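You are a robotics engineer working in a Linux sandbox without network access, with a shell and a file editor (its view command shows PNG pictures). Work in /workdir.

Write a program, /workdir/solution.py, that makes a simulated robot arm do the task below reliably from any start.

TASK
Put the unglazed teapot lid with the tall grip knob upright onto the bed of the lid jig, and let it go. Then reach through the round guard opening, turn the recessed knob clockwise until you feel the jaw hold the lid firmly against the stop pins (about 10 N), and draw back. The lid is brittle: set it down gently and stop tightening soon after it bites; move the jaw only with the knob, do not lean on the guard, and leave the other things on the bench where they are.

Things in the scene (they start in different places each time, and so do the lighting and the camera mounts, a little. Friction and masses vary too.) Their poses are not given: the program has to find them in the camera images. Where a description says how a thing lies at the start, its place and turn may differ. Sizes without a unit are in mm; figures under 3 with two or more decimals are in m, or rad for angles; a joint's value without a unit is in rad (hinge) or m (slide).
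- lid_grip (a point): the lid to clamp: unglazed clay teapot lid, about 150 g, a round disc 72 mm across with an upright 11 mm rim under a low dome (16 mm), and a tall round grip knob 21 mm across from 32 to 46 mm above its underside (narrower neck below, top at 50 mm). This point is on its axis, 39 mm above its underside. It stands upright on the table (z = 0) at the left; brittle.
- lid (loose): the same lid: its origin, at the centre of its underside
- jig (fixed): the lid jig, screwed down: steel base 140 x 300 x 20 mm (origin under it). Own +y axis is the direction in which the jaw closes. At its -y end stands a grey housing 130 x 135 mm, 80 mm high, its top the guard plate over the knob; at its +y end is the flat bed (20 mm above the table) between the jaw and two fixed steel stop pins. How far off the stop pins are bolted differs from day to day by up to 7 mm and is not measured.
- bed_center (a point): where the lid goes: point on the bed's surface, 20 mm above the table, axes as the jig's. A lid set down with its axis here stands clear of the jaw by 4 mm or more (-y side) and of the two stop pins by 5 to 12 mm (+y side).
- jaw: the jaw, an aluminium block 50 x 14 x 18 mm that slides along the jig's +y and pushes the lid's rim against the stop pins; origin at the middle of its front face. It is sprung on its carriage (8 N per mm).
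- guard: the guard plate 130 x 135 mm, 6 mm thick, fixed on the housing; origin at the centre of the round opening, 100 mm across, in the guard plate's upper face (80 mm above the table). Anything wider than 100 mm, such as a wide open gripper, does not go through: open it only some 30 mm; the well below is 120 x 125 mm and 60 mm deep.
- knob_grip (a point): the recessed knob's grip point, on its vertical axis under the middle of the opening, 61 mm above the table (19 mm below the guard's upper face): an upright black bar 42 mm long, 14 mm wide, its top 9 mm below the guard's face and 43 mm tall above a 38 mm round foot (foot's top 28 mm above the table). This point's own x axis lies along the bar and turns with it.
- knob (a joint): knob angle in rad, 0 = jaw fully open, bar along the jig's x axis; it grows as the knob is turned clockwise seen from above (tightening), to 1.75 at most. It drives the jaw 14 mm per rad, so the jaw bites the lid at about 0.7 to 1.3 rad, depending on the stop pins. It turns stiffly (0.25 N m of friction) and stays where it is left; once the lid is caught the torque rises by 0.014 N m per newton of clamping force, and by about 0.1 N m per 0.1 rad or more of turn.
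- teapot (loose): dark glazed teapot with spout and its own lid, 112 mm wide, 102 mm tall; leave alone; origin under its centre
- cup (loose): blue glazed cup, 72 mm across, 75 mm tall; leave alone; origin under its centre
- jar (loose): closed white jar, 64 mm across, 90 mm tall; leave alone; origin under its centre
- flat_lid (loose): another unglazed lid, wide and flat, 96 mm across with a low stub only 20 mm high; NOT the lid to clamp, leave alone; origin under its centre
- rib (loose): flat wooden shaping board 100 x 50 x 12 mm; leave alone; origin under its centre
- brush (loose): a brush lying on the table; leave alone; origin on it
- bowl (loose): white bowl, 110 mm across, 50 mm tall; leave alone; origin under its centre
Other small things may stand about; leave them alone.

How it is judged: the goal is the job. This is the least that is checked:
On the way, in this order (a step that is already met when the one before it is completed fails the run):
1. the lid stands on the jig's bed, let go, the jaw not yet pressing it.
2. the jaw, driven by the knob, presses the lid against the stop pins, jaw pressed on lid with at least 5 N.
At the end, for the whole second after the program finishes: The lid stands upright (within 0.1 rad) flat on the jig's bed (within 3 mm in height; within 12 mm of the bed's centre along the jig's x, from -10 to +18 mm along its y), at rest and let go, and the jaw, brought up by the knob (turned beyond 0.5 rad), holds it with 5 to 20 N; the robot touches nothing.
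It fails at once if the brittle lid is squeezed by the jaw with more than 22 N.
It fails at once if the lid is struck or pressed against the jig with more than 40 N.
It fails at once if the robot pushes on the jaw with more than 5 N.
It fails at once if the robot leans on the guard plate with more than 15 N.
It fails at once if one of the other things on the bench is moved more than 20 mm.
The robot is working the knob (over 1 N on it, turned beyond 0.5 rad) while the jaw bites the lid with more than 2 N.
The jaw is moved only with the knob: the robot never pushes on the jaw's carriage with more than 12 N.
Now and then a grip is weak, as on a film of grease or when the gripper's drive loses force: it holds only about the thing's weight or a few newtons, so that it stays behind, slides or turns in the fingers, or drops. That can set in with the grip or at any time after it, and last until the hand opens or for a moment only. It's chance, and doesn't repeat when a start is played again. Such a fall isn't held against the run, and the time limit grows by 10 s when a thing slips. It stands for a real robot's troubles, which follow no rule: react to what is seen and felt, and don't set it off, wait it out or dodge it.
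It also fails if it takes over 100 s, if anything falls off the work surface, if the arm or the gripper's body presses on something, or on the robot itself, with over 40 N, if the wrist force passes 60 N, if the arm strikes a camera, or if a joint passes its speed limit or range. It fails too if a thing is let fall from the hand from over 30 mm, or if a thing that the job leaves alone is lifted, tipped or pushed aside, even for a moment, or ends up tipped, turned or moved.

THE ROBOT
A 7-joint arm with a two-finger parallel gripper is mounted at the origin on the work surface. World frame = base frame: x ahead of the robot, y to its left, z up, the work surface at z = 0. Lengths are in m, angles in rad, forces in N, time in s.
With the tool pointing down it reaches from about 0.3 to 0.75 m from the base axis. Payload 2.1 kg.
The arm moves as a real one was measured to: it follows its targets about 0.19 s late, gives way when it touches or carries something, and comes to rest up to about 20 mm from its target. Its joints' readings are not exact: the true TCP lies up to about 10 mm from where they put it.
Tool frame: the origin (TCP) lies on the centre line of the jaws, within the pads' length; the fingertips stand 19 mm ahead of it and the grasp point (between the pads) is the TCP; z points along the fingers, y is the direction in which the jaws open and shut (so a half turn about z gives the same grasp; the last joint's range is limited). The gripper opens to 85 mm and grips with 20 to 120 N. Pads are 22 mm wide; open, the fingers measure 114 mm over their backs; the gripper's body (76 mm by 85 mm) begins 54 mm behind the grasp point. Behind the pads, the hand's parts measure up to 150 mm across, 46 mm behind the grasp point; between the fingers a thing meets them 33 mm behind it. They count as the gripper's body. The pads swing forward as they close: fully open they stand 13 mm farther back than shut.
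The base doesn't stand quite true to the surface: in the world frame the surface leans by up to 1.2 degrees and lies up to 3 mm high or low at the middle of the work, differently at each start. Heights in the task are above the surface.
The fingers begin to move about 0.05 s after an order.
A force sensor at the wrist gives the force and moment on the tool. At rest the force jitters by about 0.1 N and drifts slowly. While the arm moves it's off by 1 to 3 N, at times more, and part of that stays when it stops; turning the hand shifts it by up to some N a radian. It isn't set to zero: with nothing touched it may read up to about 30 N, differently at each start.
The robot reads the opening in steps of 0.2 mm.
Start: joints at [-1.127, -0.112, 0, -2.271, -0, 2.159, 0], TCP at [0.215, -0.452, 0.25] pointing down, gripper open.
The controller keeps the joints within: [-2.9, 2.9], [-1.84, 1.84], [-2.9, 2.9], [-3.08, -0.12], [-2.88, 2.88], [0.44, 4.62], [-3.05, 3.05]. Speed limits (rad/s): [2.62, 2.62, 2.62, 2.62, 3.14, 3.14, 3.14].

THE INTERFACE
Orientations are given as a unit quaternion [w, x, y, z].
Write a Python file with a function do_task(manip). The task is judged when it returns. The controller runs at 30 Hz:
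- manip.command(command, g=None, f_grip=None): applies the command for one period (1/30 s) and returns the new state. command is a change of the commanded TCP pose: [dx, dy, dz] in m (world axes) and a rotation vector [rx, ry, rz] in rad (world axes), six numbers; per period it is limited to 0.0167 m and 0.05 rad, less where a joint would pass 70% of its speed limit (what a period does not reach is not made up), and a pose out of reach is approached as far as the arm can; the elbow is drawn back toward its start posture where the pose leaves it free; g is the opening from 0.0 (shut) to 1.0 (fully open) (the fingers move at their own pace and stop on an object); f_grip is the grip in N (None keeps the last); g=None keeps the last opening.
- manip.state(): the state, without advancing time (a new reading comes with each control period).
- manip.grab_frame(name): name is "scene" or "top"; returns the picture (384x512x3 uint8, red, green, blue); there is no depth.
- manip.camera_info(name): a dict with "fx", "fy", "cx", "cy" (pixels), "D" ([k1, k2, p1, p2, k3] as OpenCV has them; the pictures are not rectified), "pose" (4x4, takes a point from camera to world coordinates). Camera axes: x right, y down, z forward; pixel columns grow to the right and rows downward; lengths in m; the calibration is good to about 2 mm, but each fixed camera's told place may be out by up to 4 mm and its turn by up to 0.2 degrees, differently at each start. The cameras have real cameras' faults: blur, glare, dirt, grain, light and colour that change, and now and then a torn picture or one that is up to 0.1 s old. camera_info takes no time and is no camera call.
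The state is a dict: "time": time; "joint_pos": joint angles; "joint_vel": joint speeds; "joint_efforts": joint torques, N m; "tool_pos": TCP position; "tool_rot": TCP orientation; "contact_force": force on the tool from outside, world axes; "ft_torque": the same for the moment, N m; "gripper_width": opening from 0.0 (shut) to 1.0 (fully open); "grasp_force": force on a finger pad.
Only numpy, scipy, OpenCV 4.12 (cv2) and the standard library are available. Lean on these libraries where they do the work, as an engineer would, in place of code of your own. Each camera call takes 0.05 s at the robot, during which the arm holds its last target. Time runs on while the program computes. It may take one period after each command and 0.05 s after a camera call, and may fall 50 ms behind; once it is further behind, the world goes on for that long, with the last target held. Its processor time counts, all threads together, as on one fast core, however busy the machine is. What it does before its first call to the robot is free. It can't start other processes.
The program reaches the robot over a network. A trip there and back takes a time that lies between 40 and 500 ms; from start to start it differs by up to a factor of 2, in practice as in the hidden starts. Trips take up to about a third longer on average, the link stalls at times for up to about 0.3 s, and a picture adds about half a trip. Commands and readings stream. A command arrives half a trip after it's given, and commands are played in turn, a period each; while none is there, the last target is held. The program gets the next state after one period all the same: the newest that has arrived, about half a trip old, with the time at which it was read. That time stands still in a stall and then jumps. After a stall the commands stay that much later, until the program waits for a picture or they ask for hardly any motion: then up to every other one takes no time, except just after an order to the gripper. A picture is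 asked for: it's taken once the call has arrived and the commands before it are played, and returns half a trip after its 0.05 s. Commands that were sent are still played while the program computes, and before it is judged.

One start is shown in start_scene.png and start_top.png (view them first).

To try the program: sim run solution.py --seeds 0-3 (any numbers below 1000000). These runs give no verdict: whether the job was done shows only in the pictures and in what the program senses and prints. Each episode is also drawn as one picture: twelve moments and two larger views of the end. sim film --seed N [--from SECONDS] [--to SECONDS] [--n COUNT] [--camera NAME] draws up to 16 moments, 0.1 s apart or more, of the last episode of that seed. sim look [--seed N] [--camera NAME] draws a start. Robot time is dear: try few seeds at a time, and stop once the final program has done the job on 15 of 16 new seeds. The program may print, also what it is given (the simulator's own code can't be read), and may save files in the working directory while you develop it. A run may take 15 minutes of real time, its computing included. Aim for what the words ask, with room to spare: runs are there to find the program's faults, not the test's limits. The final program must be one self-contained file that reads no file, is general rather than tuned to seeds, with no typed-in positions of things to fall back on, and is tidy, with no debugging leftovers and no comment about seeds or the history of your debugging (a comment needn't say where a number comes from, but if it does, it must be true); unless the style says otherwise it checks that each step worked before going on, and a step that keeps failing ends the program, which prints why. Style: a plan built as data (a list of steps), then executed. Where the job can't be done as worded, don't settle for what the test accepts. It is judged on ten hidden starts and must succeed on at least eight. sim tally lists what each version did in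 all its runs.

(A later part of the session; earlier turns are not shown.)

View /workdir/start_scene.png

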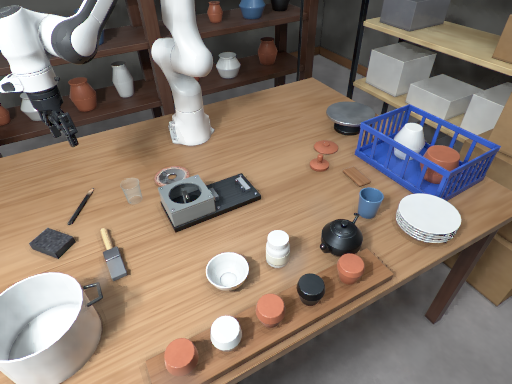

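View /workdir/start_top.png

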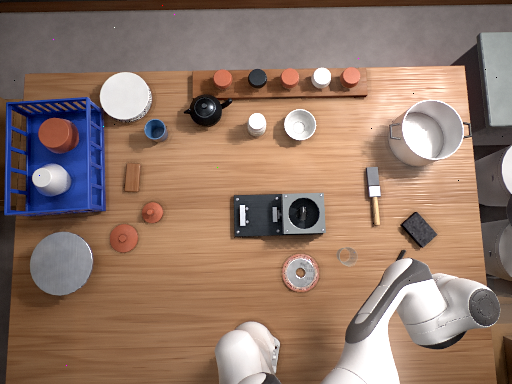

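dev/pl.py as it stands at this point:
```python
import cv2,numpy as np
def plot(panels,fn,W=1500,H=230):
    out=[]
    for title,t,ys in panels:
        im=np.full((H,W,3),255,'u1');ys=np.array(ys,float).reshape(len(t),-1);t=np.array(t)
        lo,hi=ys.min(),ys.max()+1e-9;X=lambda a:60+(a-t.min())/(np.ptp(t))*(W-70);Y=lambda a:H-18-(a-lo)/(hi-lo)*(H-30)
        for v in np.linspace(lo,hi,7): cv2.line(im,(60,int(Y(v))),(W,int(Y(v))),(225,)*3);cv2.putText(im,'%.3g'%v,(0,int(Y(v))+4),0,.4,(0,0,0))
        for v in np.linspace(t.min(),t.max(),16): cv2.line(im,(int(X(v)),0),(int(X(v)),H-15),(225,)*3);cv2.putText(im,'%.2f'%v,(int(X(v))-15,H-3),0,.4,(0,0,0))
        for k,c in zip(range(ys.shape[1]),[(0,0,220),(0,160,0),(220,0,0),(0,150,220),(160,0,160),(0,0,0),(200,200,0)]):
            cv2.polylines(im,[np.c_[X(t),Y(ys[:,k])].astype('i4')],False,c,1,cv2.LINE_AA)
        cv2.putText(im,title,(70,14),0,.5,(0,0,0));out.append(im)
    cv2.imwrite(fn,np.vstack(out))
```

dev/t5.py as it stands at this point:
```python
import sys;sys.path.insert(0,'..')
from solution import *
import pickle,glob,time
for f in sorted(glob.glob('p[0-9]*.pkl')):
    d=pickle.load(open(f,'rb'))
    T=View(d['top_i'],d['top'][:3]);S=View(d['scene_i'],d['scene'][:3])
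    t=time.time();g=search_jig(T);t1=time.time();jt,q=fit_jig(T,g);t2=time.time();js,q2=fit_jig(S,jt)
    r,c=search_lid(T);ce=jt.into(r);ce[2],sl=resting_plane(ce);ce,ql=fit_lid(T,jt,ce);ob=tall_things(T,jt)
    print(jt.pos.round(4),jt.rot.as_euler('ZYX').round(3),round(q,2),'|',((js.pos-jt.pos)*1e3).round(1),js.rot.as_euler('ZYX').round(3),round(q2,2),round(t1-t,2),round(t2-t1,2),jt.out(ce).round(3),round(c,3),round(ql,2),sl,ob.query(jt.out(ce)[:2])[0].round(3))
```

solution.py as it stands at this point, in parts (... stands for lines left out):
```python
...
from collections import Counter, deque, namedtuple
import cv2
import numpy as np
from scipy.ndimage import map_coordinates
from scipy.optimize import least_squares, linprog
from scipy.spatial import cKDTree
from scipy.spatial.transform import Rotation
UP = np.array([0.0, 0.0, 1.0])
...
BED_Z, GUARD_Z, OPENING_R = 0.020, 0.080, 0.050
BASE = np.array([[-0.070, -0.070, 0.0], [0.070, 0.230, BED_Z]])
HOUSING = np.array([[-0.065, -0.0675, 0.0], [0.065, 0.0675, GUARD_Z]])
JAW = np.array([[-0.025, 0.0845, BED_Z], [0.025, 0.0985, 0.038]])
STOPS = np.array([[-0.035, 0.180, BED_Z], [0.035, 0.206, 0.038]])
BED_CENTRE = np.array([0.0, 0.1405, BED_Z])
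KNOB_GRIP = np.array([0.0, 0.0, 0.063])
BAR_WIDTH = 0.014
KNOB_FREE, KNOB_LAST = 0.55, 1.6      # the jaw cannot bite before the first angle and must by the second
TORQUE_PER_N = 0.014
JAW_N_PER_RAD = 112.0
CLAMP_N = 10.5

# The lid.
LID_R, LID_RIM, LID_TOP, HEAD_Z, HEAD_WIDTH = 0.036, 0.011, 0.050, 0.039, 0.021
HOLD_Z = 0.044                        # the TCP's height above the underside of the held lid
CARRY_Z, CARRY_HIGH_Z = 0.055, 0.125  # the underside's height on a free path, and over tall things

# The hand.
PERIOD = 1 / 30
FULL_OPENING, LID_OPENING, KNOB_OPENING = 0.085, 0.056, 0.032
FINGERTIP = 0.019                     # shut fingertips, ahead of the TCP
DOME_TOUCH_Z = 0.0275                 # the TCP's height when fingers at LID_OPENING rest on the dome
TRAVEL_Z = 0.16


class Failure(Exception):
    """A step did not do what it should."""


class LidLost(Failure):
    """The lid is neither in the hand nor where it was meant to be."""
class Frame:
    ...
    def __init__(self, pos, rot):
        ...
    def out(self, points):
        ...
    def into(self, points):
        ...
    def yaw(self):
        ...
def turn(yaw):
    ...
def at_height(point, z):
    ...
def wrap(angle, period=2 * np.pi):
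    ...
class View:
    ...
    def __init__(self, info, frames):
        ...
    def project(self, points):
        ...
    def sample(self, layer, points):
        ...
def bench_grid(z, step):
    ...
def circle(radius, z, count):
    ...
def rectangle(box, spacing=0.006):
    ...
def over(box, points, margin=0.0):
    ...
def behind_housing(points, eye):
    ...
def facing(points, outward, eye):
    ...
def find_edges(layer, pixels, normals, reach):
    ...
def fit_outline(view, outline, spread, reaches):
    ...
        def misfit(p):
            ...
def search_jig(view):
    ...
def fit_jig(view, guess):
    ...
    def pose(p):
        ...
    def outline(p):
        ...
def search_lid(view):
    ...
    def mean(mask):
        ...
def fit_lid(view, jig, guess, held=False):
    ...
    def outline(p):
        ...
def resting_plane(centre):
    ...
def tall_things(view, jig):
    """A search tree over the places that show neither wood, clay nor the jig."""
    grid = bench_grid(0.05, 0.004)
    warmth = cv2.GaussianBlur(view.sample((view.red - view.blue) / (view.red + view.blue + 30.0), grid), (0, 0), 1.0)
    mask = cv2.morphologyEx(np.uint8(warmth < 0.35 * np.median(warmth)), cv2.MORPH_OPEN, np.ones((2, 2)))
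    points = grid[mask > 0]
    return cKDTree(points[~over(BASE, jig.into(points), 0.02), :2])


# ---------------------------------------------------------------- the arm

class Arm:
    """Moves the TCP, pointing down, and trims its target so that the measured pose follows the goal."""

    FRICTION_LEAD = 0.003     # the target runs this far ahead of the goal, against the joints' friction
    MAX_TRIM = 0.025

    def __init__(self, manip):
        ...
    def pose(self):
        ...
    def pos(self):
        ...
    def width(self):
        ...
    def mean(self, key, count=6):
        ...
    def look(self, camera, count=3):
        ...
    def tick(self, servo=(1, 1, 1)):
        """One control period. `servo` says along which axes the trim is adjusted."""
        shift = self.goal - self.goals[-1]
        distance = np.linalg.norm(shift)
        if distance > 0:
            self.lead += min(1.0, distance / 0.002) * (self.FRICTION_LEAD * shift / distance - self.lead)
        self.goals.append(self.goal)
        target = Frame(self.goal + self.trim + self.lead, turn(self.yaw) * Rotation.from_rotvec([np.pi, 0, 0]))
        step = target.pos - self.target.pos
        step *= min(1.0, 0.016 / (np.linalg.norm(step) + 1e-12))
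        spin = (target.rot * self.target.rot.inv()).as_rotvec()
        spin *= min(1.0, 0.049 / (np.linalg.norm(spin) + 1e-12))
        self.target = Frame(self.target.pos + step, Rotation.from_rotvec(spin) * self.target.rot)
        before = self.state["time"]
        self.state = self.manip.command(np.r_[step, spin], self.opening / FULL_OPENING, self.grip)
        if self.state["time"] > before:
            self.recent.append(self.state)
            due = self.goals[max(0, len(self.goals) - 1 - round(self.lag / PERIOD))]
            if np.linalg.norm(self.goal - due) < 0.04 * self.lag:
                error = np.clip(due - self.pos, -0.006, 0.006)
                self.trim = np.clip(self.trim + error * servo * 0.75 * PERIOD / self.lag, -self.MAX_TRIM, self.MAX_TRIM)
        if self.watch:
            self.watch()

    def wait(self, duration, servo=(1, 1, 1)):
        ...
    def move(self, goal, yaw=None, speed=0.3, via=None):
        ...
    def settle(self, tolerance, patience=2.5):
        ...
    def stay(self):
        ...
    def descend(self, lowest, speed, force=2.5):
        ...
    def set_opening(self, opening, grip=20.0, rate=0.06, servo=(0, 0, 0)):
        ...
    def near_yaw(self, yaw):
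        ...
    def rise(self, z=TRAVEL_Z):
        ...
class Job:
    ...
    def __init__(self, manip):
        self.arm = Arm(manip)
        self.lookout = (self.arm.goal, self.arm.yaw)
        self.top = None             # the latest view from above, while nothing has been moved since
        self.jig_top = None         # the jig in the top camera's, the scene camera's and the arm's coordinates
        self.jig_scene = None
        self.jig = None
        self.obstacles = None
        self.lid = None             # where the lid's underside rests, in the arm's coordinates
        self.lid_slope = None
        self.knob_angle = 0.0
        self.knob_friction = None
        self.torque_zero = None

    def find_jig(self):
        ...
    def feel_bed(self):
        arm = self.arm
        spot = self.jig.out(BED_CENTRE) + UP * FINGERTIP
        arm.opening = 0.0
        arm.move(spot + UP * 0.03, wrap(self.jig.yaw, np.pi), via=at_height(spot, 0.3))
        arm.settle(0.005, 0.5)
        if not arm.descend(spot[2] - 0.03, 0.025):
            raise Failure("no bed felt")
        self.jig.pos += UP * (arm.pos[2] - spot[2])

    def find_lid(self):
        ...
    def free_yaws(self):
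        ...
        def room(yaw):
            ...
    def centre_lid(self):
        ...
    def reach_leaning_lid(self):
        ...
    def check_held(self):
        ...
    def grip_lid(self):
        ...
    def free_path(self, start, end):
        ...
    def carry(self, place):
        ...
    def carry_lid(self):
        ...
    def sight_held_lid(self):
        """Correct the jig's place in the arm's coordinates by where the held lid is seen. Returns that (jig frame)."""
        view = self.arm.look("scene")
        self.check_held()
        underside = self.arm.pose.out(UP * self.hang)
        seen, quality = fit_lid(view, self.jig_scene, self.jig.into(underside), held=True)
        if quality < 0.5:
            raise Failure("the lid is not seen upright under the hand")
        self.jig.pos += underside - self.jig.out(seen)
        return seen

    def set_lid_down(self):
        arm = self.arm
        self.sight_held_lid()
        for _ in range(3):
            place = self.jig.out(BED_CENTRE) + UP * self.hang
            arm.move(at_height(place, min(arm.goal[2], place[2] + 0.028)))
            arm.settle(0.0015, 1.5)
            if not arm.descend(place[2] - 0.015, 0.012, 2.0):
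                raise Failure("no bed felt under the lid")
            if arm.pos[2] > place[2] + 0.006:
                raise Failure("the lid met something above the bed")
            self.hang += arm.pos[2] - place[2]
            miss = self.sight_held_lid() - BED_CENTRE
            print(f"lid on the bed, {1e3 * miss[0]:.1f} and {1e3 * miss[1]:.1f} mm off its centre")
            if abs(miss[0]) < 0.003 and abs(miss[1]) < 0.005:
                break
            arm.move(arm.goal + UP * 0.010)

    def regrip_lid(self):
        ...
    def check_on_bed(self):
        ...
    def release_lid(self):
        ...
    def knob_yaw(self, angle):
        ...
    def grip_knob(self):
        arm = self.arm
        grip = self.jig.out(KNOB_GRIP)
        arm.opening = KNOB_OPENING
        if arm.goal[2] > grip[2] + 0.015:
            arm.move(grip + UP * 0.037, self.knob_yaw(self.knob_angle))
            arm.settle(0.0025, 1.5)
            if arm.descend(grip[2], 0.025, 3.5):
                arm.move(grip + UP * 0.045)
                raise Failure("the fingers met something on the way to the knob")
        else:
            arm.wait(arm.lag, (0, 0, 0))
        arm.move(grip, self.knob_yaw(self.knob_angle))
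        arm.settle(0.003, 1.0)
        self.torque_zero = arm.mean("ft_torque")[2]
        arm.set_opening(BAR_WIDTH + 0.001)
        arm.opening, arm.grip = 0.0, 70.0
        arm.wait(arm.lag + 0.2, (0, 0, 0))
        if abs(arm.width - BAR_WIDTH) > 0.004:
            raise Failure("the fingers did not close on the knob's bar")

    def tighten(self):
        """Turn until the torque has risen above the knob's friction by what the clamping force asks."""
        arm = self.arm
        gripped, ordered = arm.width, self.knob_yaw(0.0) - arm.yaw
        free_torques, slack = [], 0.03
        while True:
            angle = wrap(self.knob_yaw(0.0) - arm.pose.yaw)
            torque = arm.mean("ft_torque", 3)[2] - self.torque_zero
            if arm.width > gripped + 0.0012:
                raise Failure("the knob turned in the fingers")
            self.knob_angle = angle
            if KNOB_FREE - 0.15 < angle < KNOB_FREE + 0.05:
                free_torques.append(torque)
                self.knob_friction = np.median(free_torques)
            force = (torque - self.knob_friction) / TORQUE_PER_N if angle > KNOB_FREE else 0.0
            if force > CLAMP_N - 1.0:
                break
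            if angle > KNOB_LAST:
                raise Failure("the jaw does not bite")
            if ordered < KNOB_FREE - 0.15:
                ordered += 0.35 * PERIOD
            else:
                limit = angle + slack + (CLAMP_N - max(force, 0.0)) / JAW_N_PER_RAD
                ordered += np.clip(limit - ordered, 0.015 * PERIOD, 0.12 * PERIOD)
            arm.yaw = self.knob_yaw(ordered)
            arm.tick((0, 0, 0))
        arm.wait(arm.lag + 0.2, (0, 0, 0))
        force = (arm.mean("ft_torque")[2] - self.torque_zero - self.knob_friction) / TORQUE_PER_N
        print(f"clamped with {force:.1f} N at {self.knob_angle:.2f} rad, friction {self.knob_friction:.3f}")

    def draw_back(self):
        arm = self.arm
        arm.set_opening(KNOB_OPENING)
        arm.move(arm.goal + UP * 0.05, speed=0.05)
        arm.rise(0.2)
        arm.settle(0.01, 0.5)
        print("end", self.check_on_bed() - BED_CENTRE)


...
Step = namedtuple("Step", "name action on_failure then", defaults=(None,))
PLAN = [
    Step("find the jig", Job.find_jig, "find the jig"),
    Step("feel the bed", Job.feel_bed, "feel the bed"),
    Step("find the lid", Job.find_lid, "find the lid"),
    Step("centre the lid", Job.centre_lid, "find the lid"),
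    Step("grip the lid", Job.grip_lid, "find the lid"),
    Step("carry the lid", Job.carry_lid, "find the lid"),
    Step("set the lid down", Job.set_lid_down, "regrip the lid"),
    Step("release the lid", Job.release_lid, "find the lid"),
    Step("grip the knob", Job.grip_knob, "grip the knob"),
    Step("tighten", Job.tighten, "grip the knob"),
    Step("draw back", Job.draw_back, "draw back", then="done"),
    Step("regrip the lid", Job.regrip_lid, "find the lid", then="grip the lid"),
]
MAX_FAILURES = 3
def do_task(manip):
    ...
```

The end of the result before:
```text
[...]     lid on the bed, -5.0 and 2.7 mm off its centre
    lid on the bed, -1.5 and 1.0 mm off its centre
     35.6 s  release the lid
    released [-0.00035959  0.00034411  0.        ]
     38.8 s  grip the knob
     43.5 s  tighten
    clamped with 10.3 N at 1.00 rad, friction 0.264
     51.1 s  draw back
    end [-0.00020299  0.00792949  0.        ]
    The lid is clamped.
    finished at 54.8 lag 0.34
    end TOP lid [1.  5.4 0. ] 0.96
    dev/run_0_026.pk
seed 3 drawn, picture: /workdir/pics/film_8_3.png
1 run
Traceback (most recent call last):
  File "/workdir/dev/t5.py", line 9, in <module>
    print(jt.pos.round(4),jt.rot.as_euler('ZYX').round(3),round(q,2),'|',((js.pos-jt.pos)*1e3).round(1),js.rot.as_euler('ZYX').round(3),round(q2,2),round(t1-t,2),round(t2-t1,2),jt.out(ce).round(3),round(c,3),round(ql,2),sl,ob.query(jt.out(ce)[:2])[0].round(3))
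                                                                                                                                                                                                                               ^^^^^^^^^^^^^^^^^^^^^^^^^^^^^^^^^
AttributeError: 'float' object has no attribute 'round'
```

```bash
cd /workdir/dev; sed -i 's/ob.query(jt.out(ce)\[:2\])\[0\].round(3)/round(ob.query(jt.out(ce)[:2])[0],3)/' t5.py; python3 t5.py; cat > show.py <<'E'
import sys;sys.path.insert(0,'..')
from pl import *;import pickle,glob
from scipy.spatial.transform import Rotation
D=pickle.load(open(glob.glob(f'run_{sys.argv[1]}_*')[0],'rb'));L=D['log'];A=lambda k:np.array([l[k] for l in L])
t=A('time');m=(t>float(sys.argv[2]))&(t<float(sys.argv[3]))
yaw=Rotation.from_quat(A('tool_rot'),scalar_first=True).as_euler('ZYX')[:,0]
k=round(L[-1]['lag']*30);g=np.r_[[A('goal')[0]]*k,A('goal')[:-k]]
plot([(n,t[m],y[m]) for n,y in [('err',np.clip(1e3*(A('tool_pos')-g),-8,8)),('z',1e3*A('tool_pos')[:,2]),('F',A('contact_force')),('Mz',A('ft_torque')[:,2]),('yaw',np.c_[yaw,A('yaw')]),('w',np.c_[A('gripper_width')*85,A('grasp_force')])]],'../t.png')
E
python3 show.py 0 2 55; cp ../t.png ../s.png; python3 show.py 0 42 53
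```

View /workdir/s.png

View /workdir/t.png

View /workdir/pics/film_8_3.png

```text
[ 0.4353 -0.0241  0.008 ] [0.071 0.006 0.003] 1.0 | [-5.6 -0.4  0.1] [0.072 0.002 0.016] 0.96 0.38 0.07 [0.637 0.331 0.008] 0.086 1.0 [-0. -0.] 0.069
[ 0.5314 -0.2562 -0.0015] [ 0.047 -0.019  0.005] 1.0 | [ 0.4  1.7 -3.6] [ 0.048 -0.019  0.008] 0.98 0.38 0.07 [0.504 0.211 0.001] 0.068 0.92 [-0. -0.] 0.188
[ 0.4263 -0.0742  0.0067] [-0.256  0.02  -0.011] 1.0 | [-2.2  1.9 -2.5] [-0.249  0.013 -0.006] 1.0 0.42 0.08 [0.634 0.224 0.   ] 0.115 1.0 [-0. -0.] 0.071
[ 0.6133 -0.1955 -0.0007] [ 0.263  0.002 -0.006] 0.96 | [ 7.  -8.2  0.1] [ 0.277  0.011 -0.002] 0.87 0.4 0.08 [ 0.419  0.297 -0.004] 0.101 1.0 [-0. -0.] 0.189
[ 0.5592 -0.2216 -0.0035] [-0.245 -0.013  0.018] 1.0 | [-10.1   3.2  -5.2] [-0.245 -0.002  0.018] 1.0 0.4 0.09 [0.528 0.254 0.003] 0.085 0.98 [-0. -0.] 0.137
[ 0.5744 -0.2192 -0.0049] [-0.137 -0.015  0.013] 0.97 | [ 1.3 -2.8  0.8] [-0.124  0.007  0.012] 0.93 0.38 0.07 [0.556 0.334 0.001] 0.071 1.0 [-0. -0.] 0.146
```

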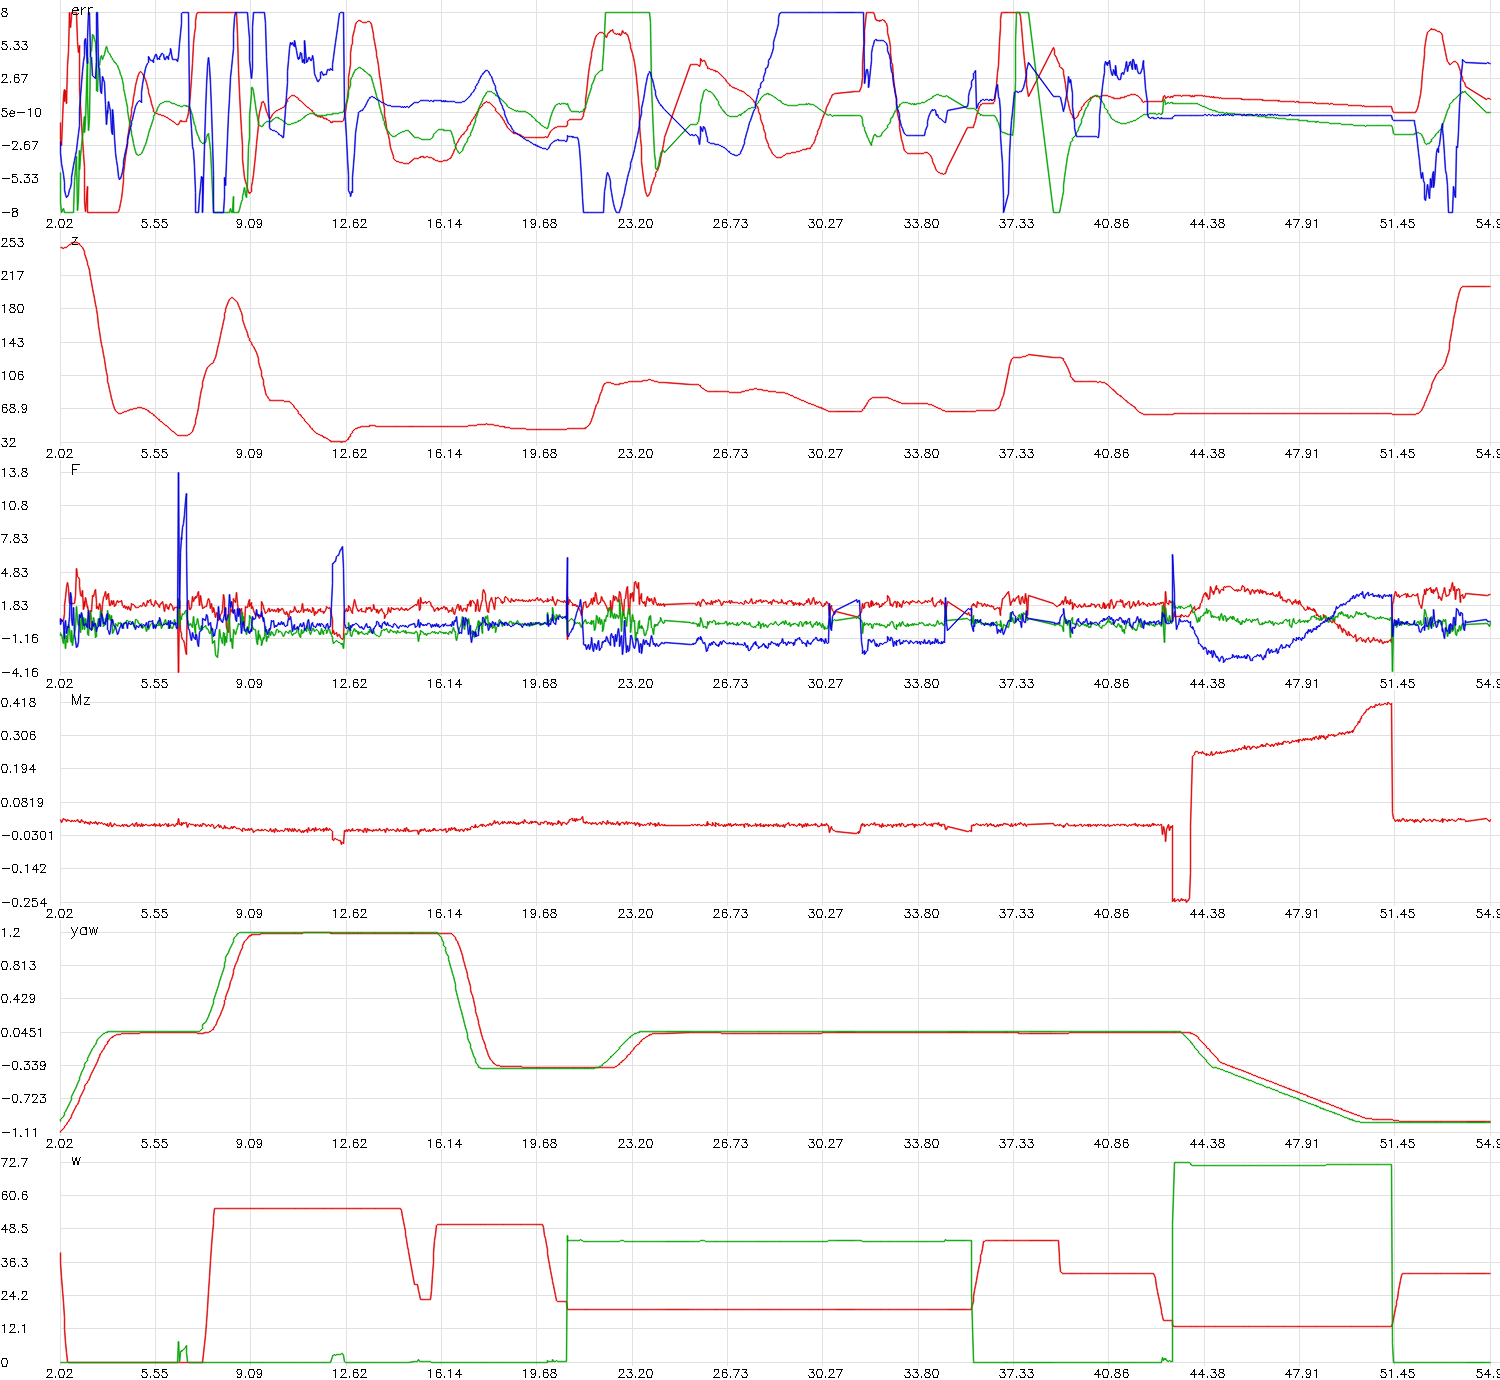

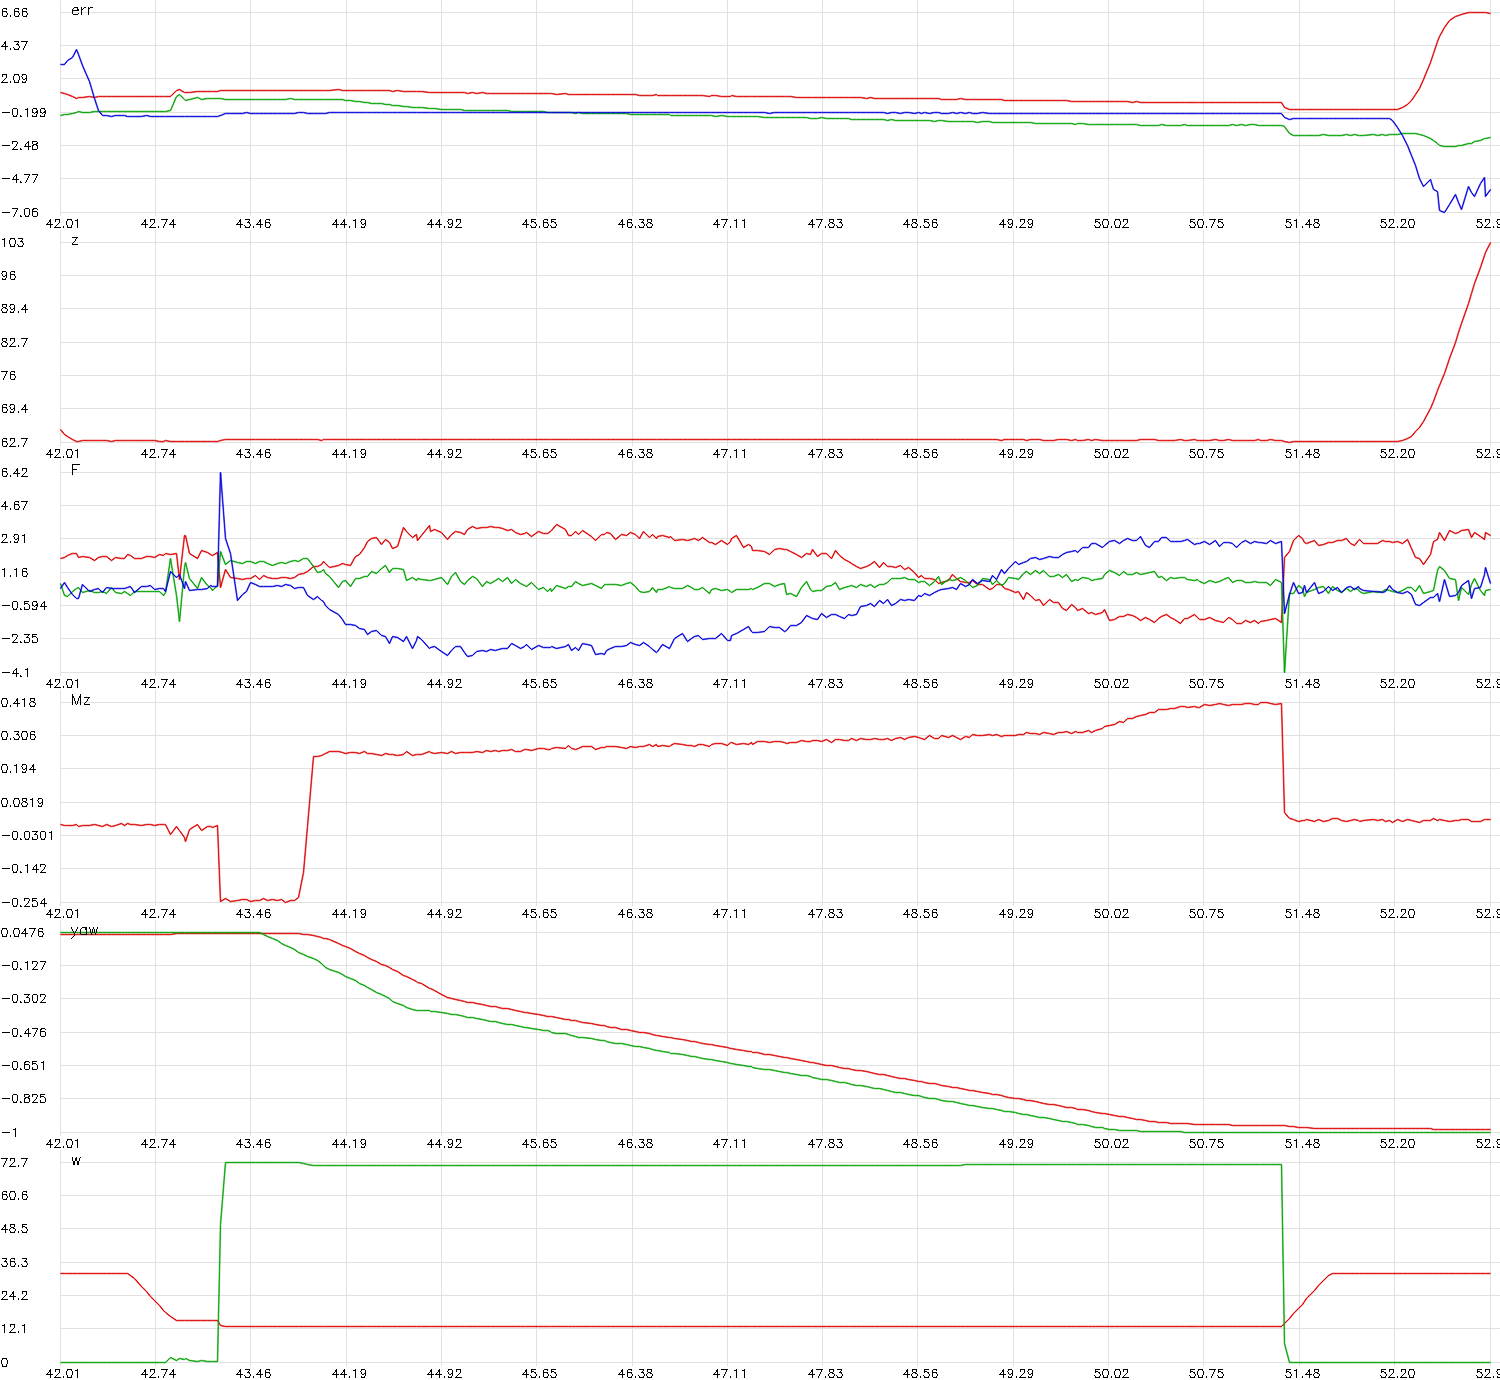

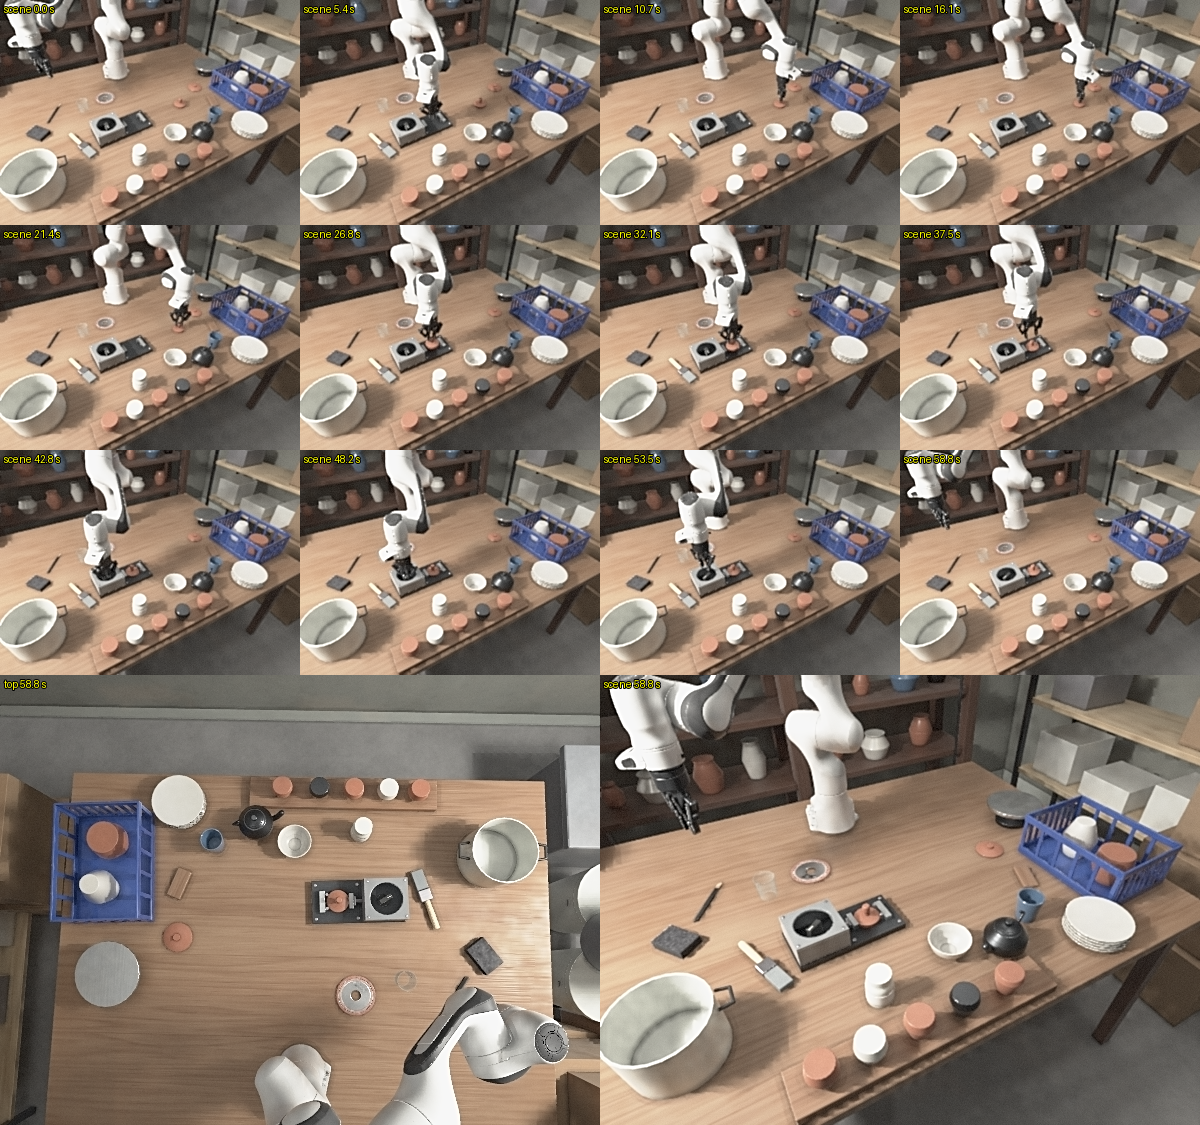

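```bash
cd /workdir/dev; cat > knob.py <<'E'
import sys
from pl import *;import pickle,glob
from scipy.spatial.transform import Rotation
P=[]
for n in sys.argv[1:]:
    D=pickle.load(open(glob.glob(f'run_{n}_*')[0],'rb'));L=D['log'];A=lambda k:np.array([l[k] for l in L])
    R=Rotation.from_quat(A('tool_rot'),scalar_first=True);yaw=R.as_euler('ZYX')[:,0]
    m=(A('grasp_force')>55)&(A('gripper_width')*85<16)&(A('gripper_width')*85>10);i=np.where(m)[0][0];M=A('ft_torque');
    mt=-np.sum(M*R.apply([0,0,1]),1);m&=(yaw[i]-yaw>.1)
    P.append((f'run {n} Mz, tool axis',yaw[i]-yaw[m],np.c_[M[m,2]-M[i-15,2],mt[m]-mt[i-15]]))
plot(P,'../t.png',H=min(400,1400//len(P)))
E
python3 knob.py 0
```

View /workdir/t.png

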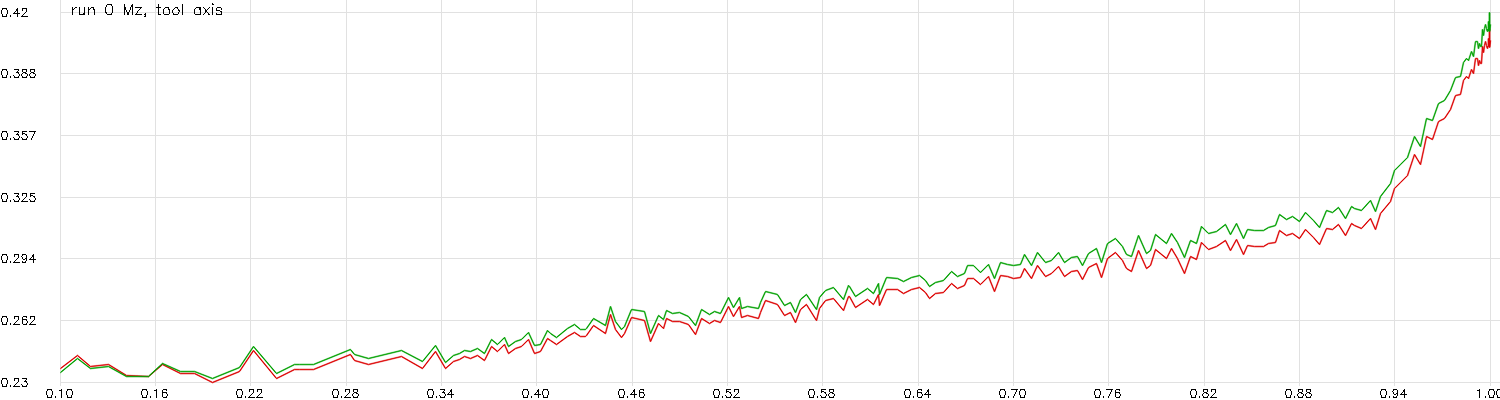

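```bash
cd /workdir; python3 - <<'E'
s=open('solution.py').read()
a=s.index('    def tighten(self):');b=s.index('    def draw_back(self):')
s=s[:a]+'''    def clamp_force(self, angle, torque):
        """The jaw's force, from the torque above the trend of the knob's free turning."""
        angles, torques = np.reshape(self.free_turning, (-1, 2)).T
        earlier = angles < angle - 0.05
        if earlier.sum() < 10:
            return 0.0
        recent = earlier & (angles > angles[earlier].max() - 0.3)
        slope = np.clip(np.polyfit(angles[recent], torques[recent], 1)[0], 0.0, 0.14)
        return (torque - np.median(torques[recent] + slope * (angle - angles[recent]))) / TORQUE_PER_N

    def tighten(self):
        """Turn until the jaw's force is felt. The order never runs further ahead than the force still missing."""
        arm = self.arm
        gripped = arm.width
        start = ordered = self.knob_angle
        force, engaged = 0.0, False
        while force < CLAMP_N - 0.5:
            if ordered < KNOB_FREE:
                ordered += 0.35 * PERIOD
            else:
                limit = self.knob_angle + WRIST_SLACK + (CLAMP_N - max(force, 0.0)) / JAW_N_PER_RAD
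                ordered += np.clip(limit - ordered, 0.015 * PERIOD, 0.12 * PERIOD)
            arm.yaw = self.knob_yaw(ordered)
            arm.tick((0, 0, 0))
            angle, torque = wrap(self.knob_yaw(0.0) - arm.pose.yaw), arm.mean("ft_torque", 3)[2]
            force = self.clamp_force(angle, torque) if angle > KNOB_FREE else 0.0
            if arm.width > gripped + 0.001 or arm.state["grasp_force"] < 0.4 * arm.grip or (engaged and force < -8.0):
                self.knob_angle -= 0.02
                arm.yaw = self.knob_yaw(self.knob_angle)
                raise Failure("the grip on the knob gave way")
            if angle > KNOB_LAST:
                raise Failure("the jaw does not bite")
            self.knob_angle, engaged = angle, angle > start + 0.1
            if engaged and abs(force) < 2.0:
                self.free_turning.append((angle, torque))
        arm.wait(arm.lag + 0.1, (0, 0, 0))
        self.knob_angle = wrap(self.knob_yaw(0.0) - arm.pose.yaw)
        force = self.clamp_force(self.knob_angle, arm.mean("ft_torque")[2])
        print(f"the jaw holds with {force:.1f} N at {self.knob_angle:.2f} rad")
        if not 7.0 < force < 16.0:
            self.knob_angle -= 0.15
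            raise Failure("the clamping force is off: turning back to tighten again")

'''+s[b:]
s=s.replace('''        self.knob_friction = None
        self.torque_zero = None
''','''        self.free_turning = []      # (angle, torque) while the jaw pressed on nothing
''').replace('''        self.torque_zero = arm.mean("ft_torque")[2]
''','').replace("KNOB_FREE, KNOB_LAST = 0.55, 1.6 ","KNOB_FREE, KNOB_LAST = 0.45, 1.6 ")
s=s.replace("TRAVEL_Z = 0.16\n","TRAVEL_Z = 0.16\nWRIST_SLACK = 0.04                    # the hand's yaw stays this far behind its order on the knob\n")
s=s.replace('''            self.lead += min(1.0, distance / 0.002) * (self.FRICTION_LEAD * shift / distance - self.lead)
''','''            outward = at_height(self.goal, 0.0) / np.linalg.norm(self.goal[:2])
            lead = (self.FRICTION_LEAD * shift - self.RADIAL_DRIFT * shift[2] * outward) / distance
            self.lead += min(1.0, distance / 0.002) * (lead - self.lead)
''').replace("    MAX_TRIM = 0.025\n","    RADIAL_DRIFT = 0.0035     # friction sends a rising hand this far outward, a sinking one inward\n    MAX_TRIM = 0.025\n")
s=s.replace("arm.descend(spot[2] - 0.03, 0.025)","arm.descend(spot[2] - 0.03, 0.02)")
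s=s.replace("            self.hang += arm.pos[2] - place[2]\n","            print('dz',round(1e3*(arm.pos[2]-place[2]),1),'servo',(1e3*(arm.pos-place)[:2]).round(1))\n            self.hang += arm.pos[2] - place[2]\n")
s=s.replace("        self.jig.pos += underside - self.jig.out(seen)\n","        print('sight',(1e3*(underside - self.jig.out(seen))).round(1),round(quality,2))\n        self.jig.pos += underside - self.jig.out(seen)\n")
open('solution.py','w').write(s)
E
cat solution.py dev/rec_tail.py > rec.py; sim run rec.py --seeds 0-2; sim run rec.py --seeds 5
```

```text
seed 0: ran (59.72 s, 0.41 s of it while the program computed)
  peaks (forces smoothed over 0.04 s; joint_speed as a share of its limit): {'wrist_N': 14.86, 'joint_speed': 0.39}
  printed:
      0.0 s  find the jig
      2.0 s  feel the bed
      7.5 s  find the lid
      7.5 s  centre the lid
     21.3 s  grip the lid
     22.7 s  carry the lid
     26.1 s  set the lid down
    sight [ 1.3 -2.4  0. ] 1.0
    dz 0.9 servo [ 0.9 -0.2]
    sight [ 4.1 -0.9  0. ] 1.0
    lid on the bed, -2.4 and 1.3 mm off its centre
     32.9 s  release the lid
    released [-0.00107037  0.0008148   0.        ]
     36.4 s  grip the knob
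     41.0 s  tighten
    the jaw holds with 10.8 N at 1.32 rad
     51.2 s  draw back
    end [-0.00245389  0.01281821  0.        ]
    The lid is clamped.
    finished at 55.2 lag 0.39
    end TOP lid [-0.  11.1  0. ] 1.0
    dev/run_1_029.pk
seed 1: ran (58.88 s, 0.33 s of it while the program computed)
  peaks (forces smoothed over 0.04 s; joint_speed as a share of its limit): {'wrist_N': 10.81, 'joint_speed': 0.41}
  printed:
      0.0 s  find the jig
      1.5 s  feel the bed
      7.0 s  find the lid
      7.0 s  centre the lid
     18.5 s  grip the lid
     19.8 s  carry the lid
     23.6 s  set the lid down
    sight [  2.9 -11.5  -0. ] 1.0
    dz 5.3 servo [ 1.3 -0. ]
    sight [ 5.5 -3.1 -0. ] 1.0
    lid on the bed, -3.1 and 4.3 mm off its centre
    dz -0.1 servo [-1.4 -0. ]
    sight [ 0.2  0.4 -0. ] 1.0
    lid on the bed, 2.2 and -1.2 mm off its centre
     33.9 s  release the lid
    released [ 0.00347509 -0.001529    0.        ]
     37.0 s  grip the knob
     43.2 s  tighten
    the jaw holds with 10.9 N at 1.00 rad
     50.8 s  draw back
    end [0.00273905 0.00663643 0.        ]
    The lid is clamped.
    finished at 54.7 lag 0.32
    end TOP lid [2.7 5.3 0. ] 1.0
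    dev/run_3_008.pk
seed 2: ran (61.47 s, 0.37 s of it while the program computed)
  peaks (forces smoothed over 0.04 s; joint_speed as a share of its limit): {'wrist_N': 11.63, 'joint_speed': 0.4}
  printed:
      0.0 s  find the jig
      1.9 s  feel the bed
      7.3 s  find the lid
      7.3 s  centre the lid
     21.1 s  grip the lid
     22.5 s  carry the lid
     26.1 s  set the lid down
    sight [-4.1 -5.5  0. ] 1.0
    dz 1.4 servo [ 3.  -0.3]
    sight [ 1.9 -1.5  0. ] 1.0
    lid on the bed, 1.2 and 1.5 mm off its centre
     33.9 s  release the lid
    released [0.00198025 0.00117804 0.        ]
     37.2 s  grip the knob
     43.8 s  tighten
    the jaw holds with 10.9 N at 1.19 rad
     53.1 s  draw back
    end [0.00096662 0.00849919 0.        ]
    The lid is clamped.
    finished at 57.2 lag 0.37
    end TOP lid [2.5 7.1 0. ] 0.96
    dev/run_2_002.pk
seed 0 drawn, picture: /workdir/pics/film_11_0.png
seed 1 drawn, picture: /workdir/pics/film_11_1.png
seed 2 drawn, picture: /workdir/pics/film_11_2.png
3 run
seed 5: stopped at 77.10 s: the force at the wrist passed 60 N (77.1 s, 0.37 s of it while the program computed)
  peaks (forces smoothed over 0.04 s; joint_speed as a share of its limit): {'wrist_N': 60.01, 'joint_speed': 0.4}
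  printed:
      0.0 s  find the jig
      2.0 s  feel the bed
      7.6 s  find the lid
      7.6 s  centre the lid
     21.2 s  grip the lid
     22.5 s  carry the lid
     26.4 s  set the lid down
    sight [-8.8  0.4  0. ] 0.57
    'set the lid down' failed: the lid met something above the bed
     31.3 s  regrip the lid
     42.5 s  grip the lid
     43.9 s  carry the lid
     47.9 s  set the lid down
    sight [11.5 -5.5  0. ] 0.96
    dz 4.4 servo [-0. -0.]
    sight [ 2.1 -0.8  0. ] 0.79
    lid on the bed, -1.1 and 0.7 mm off its centre
     55.5 s  release the lid
    released [-0.0030766  0.0001342  0.       ]
     58.7 s  grip the knob
     64.2 s  tighten
    'tighten' failed: the grip on the knob gave way
     68.2 s  grip the knob
     70.5 s  tighten
    'tighten' failed: the grip on the knob gave way
     72.1 s  grip the knob
     74.3 s  tighten
    'tighten' failed: the grip on the knob gave way
    Giving up: 'tighten' keeps failing.
    finished at 75.9 lag 0.37
    dev/run_4_013.pk
seed 5 drawn, picture: /workdir/pics/film_12_5.png
1 run
```

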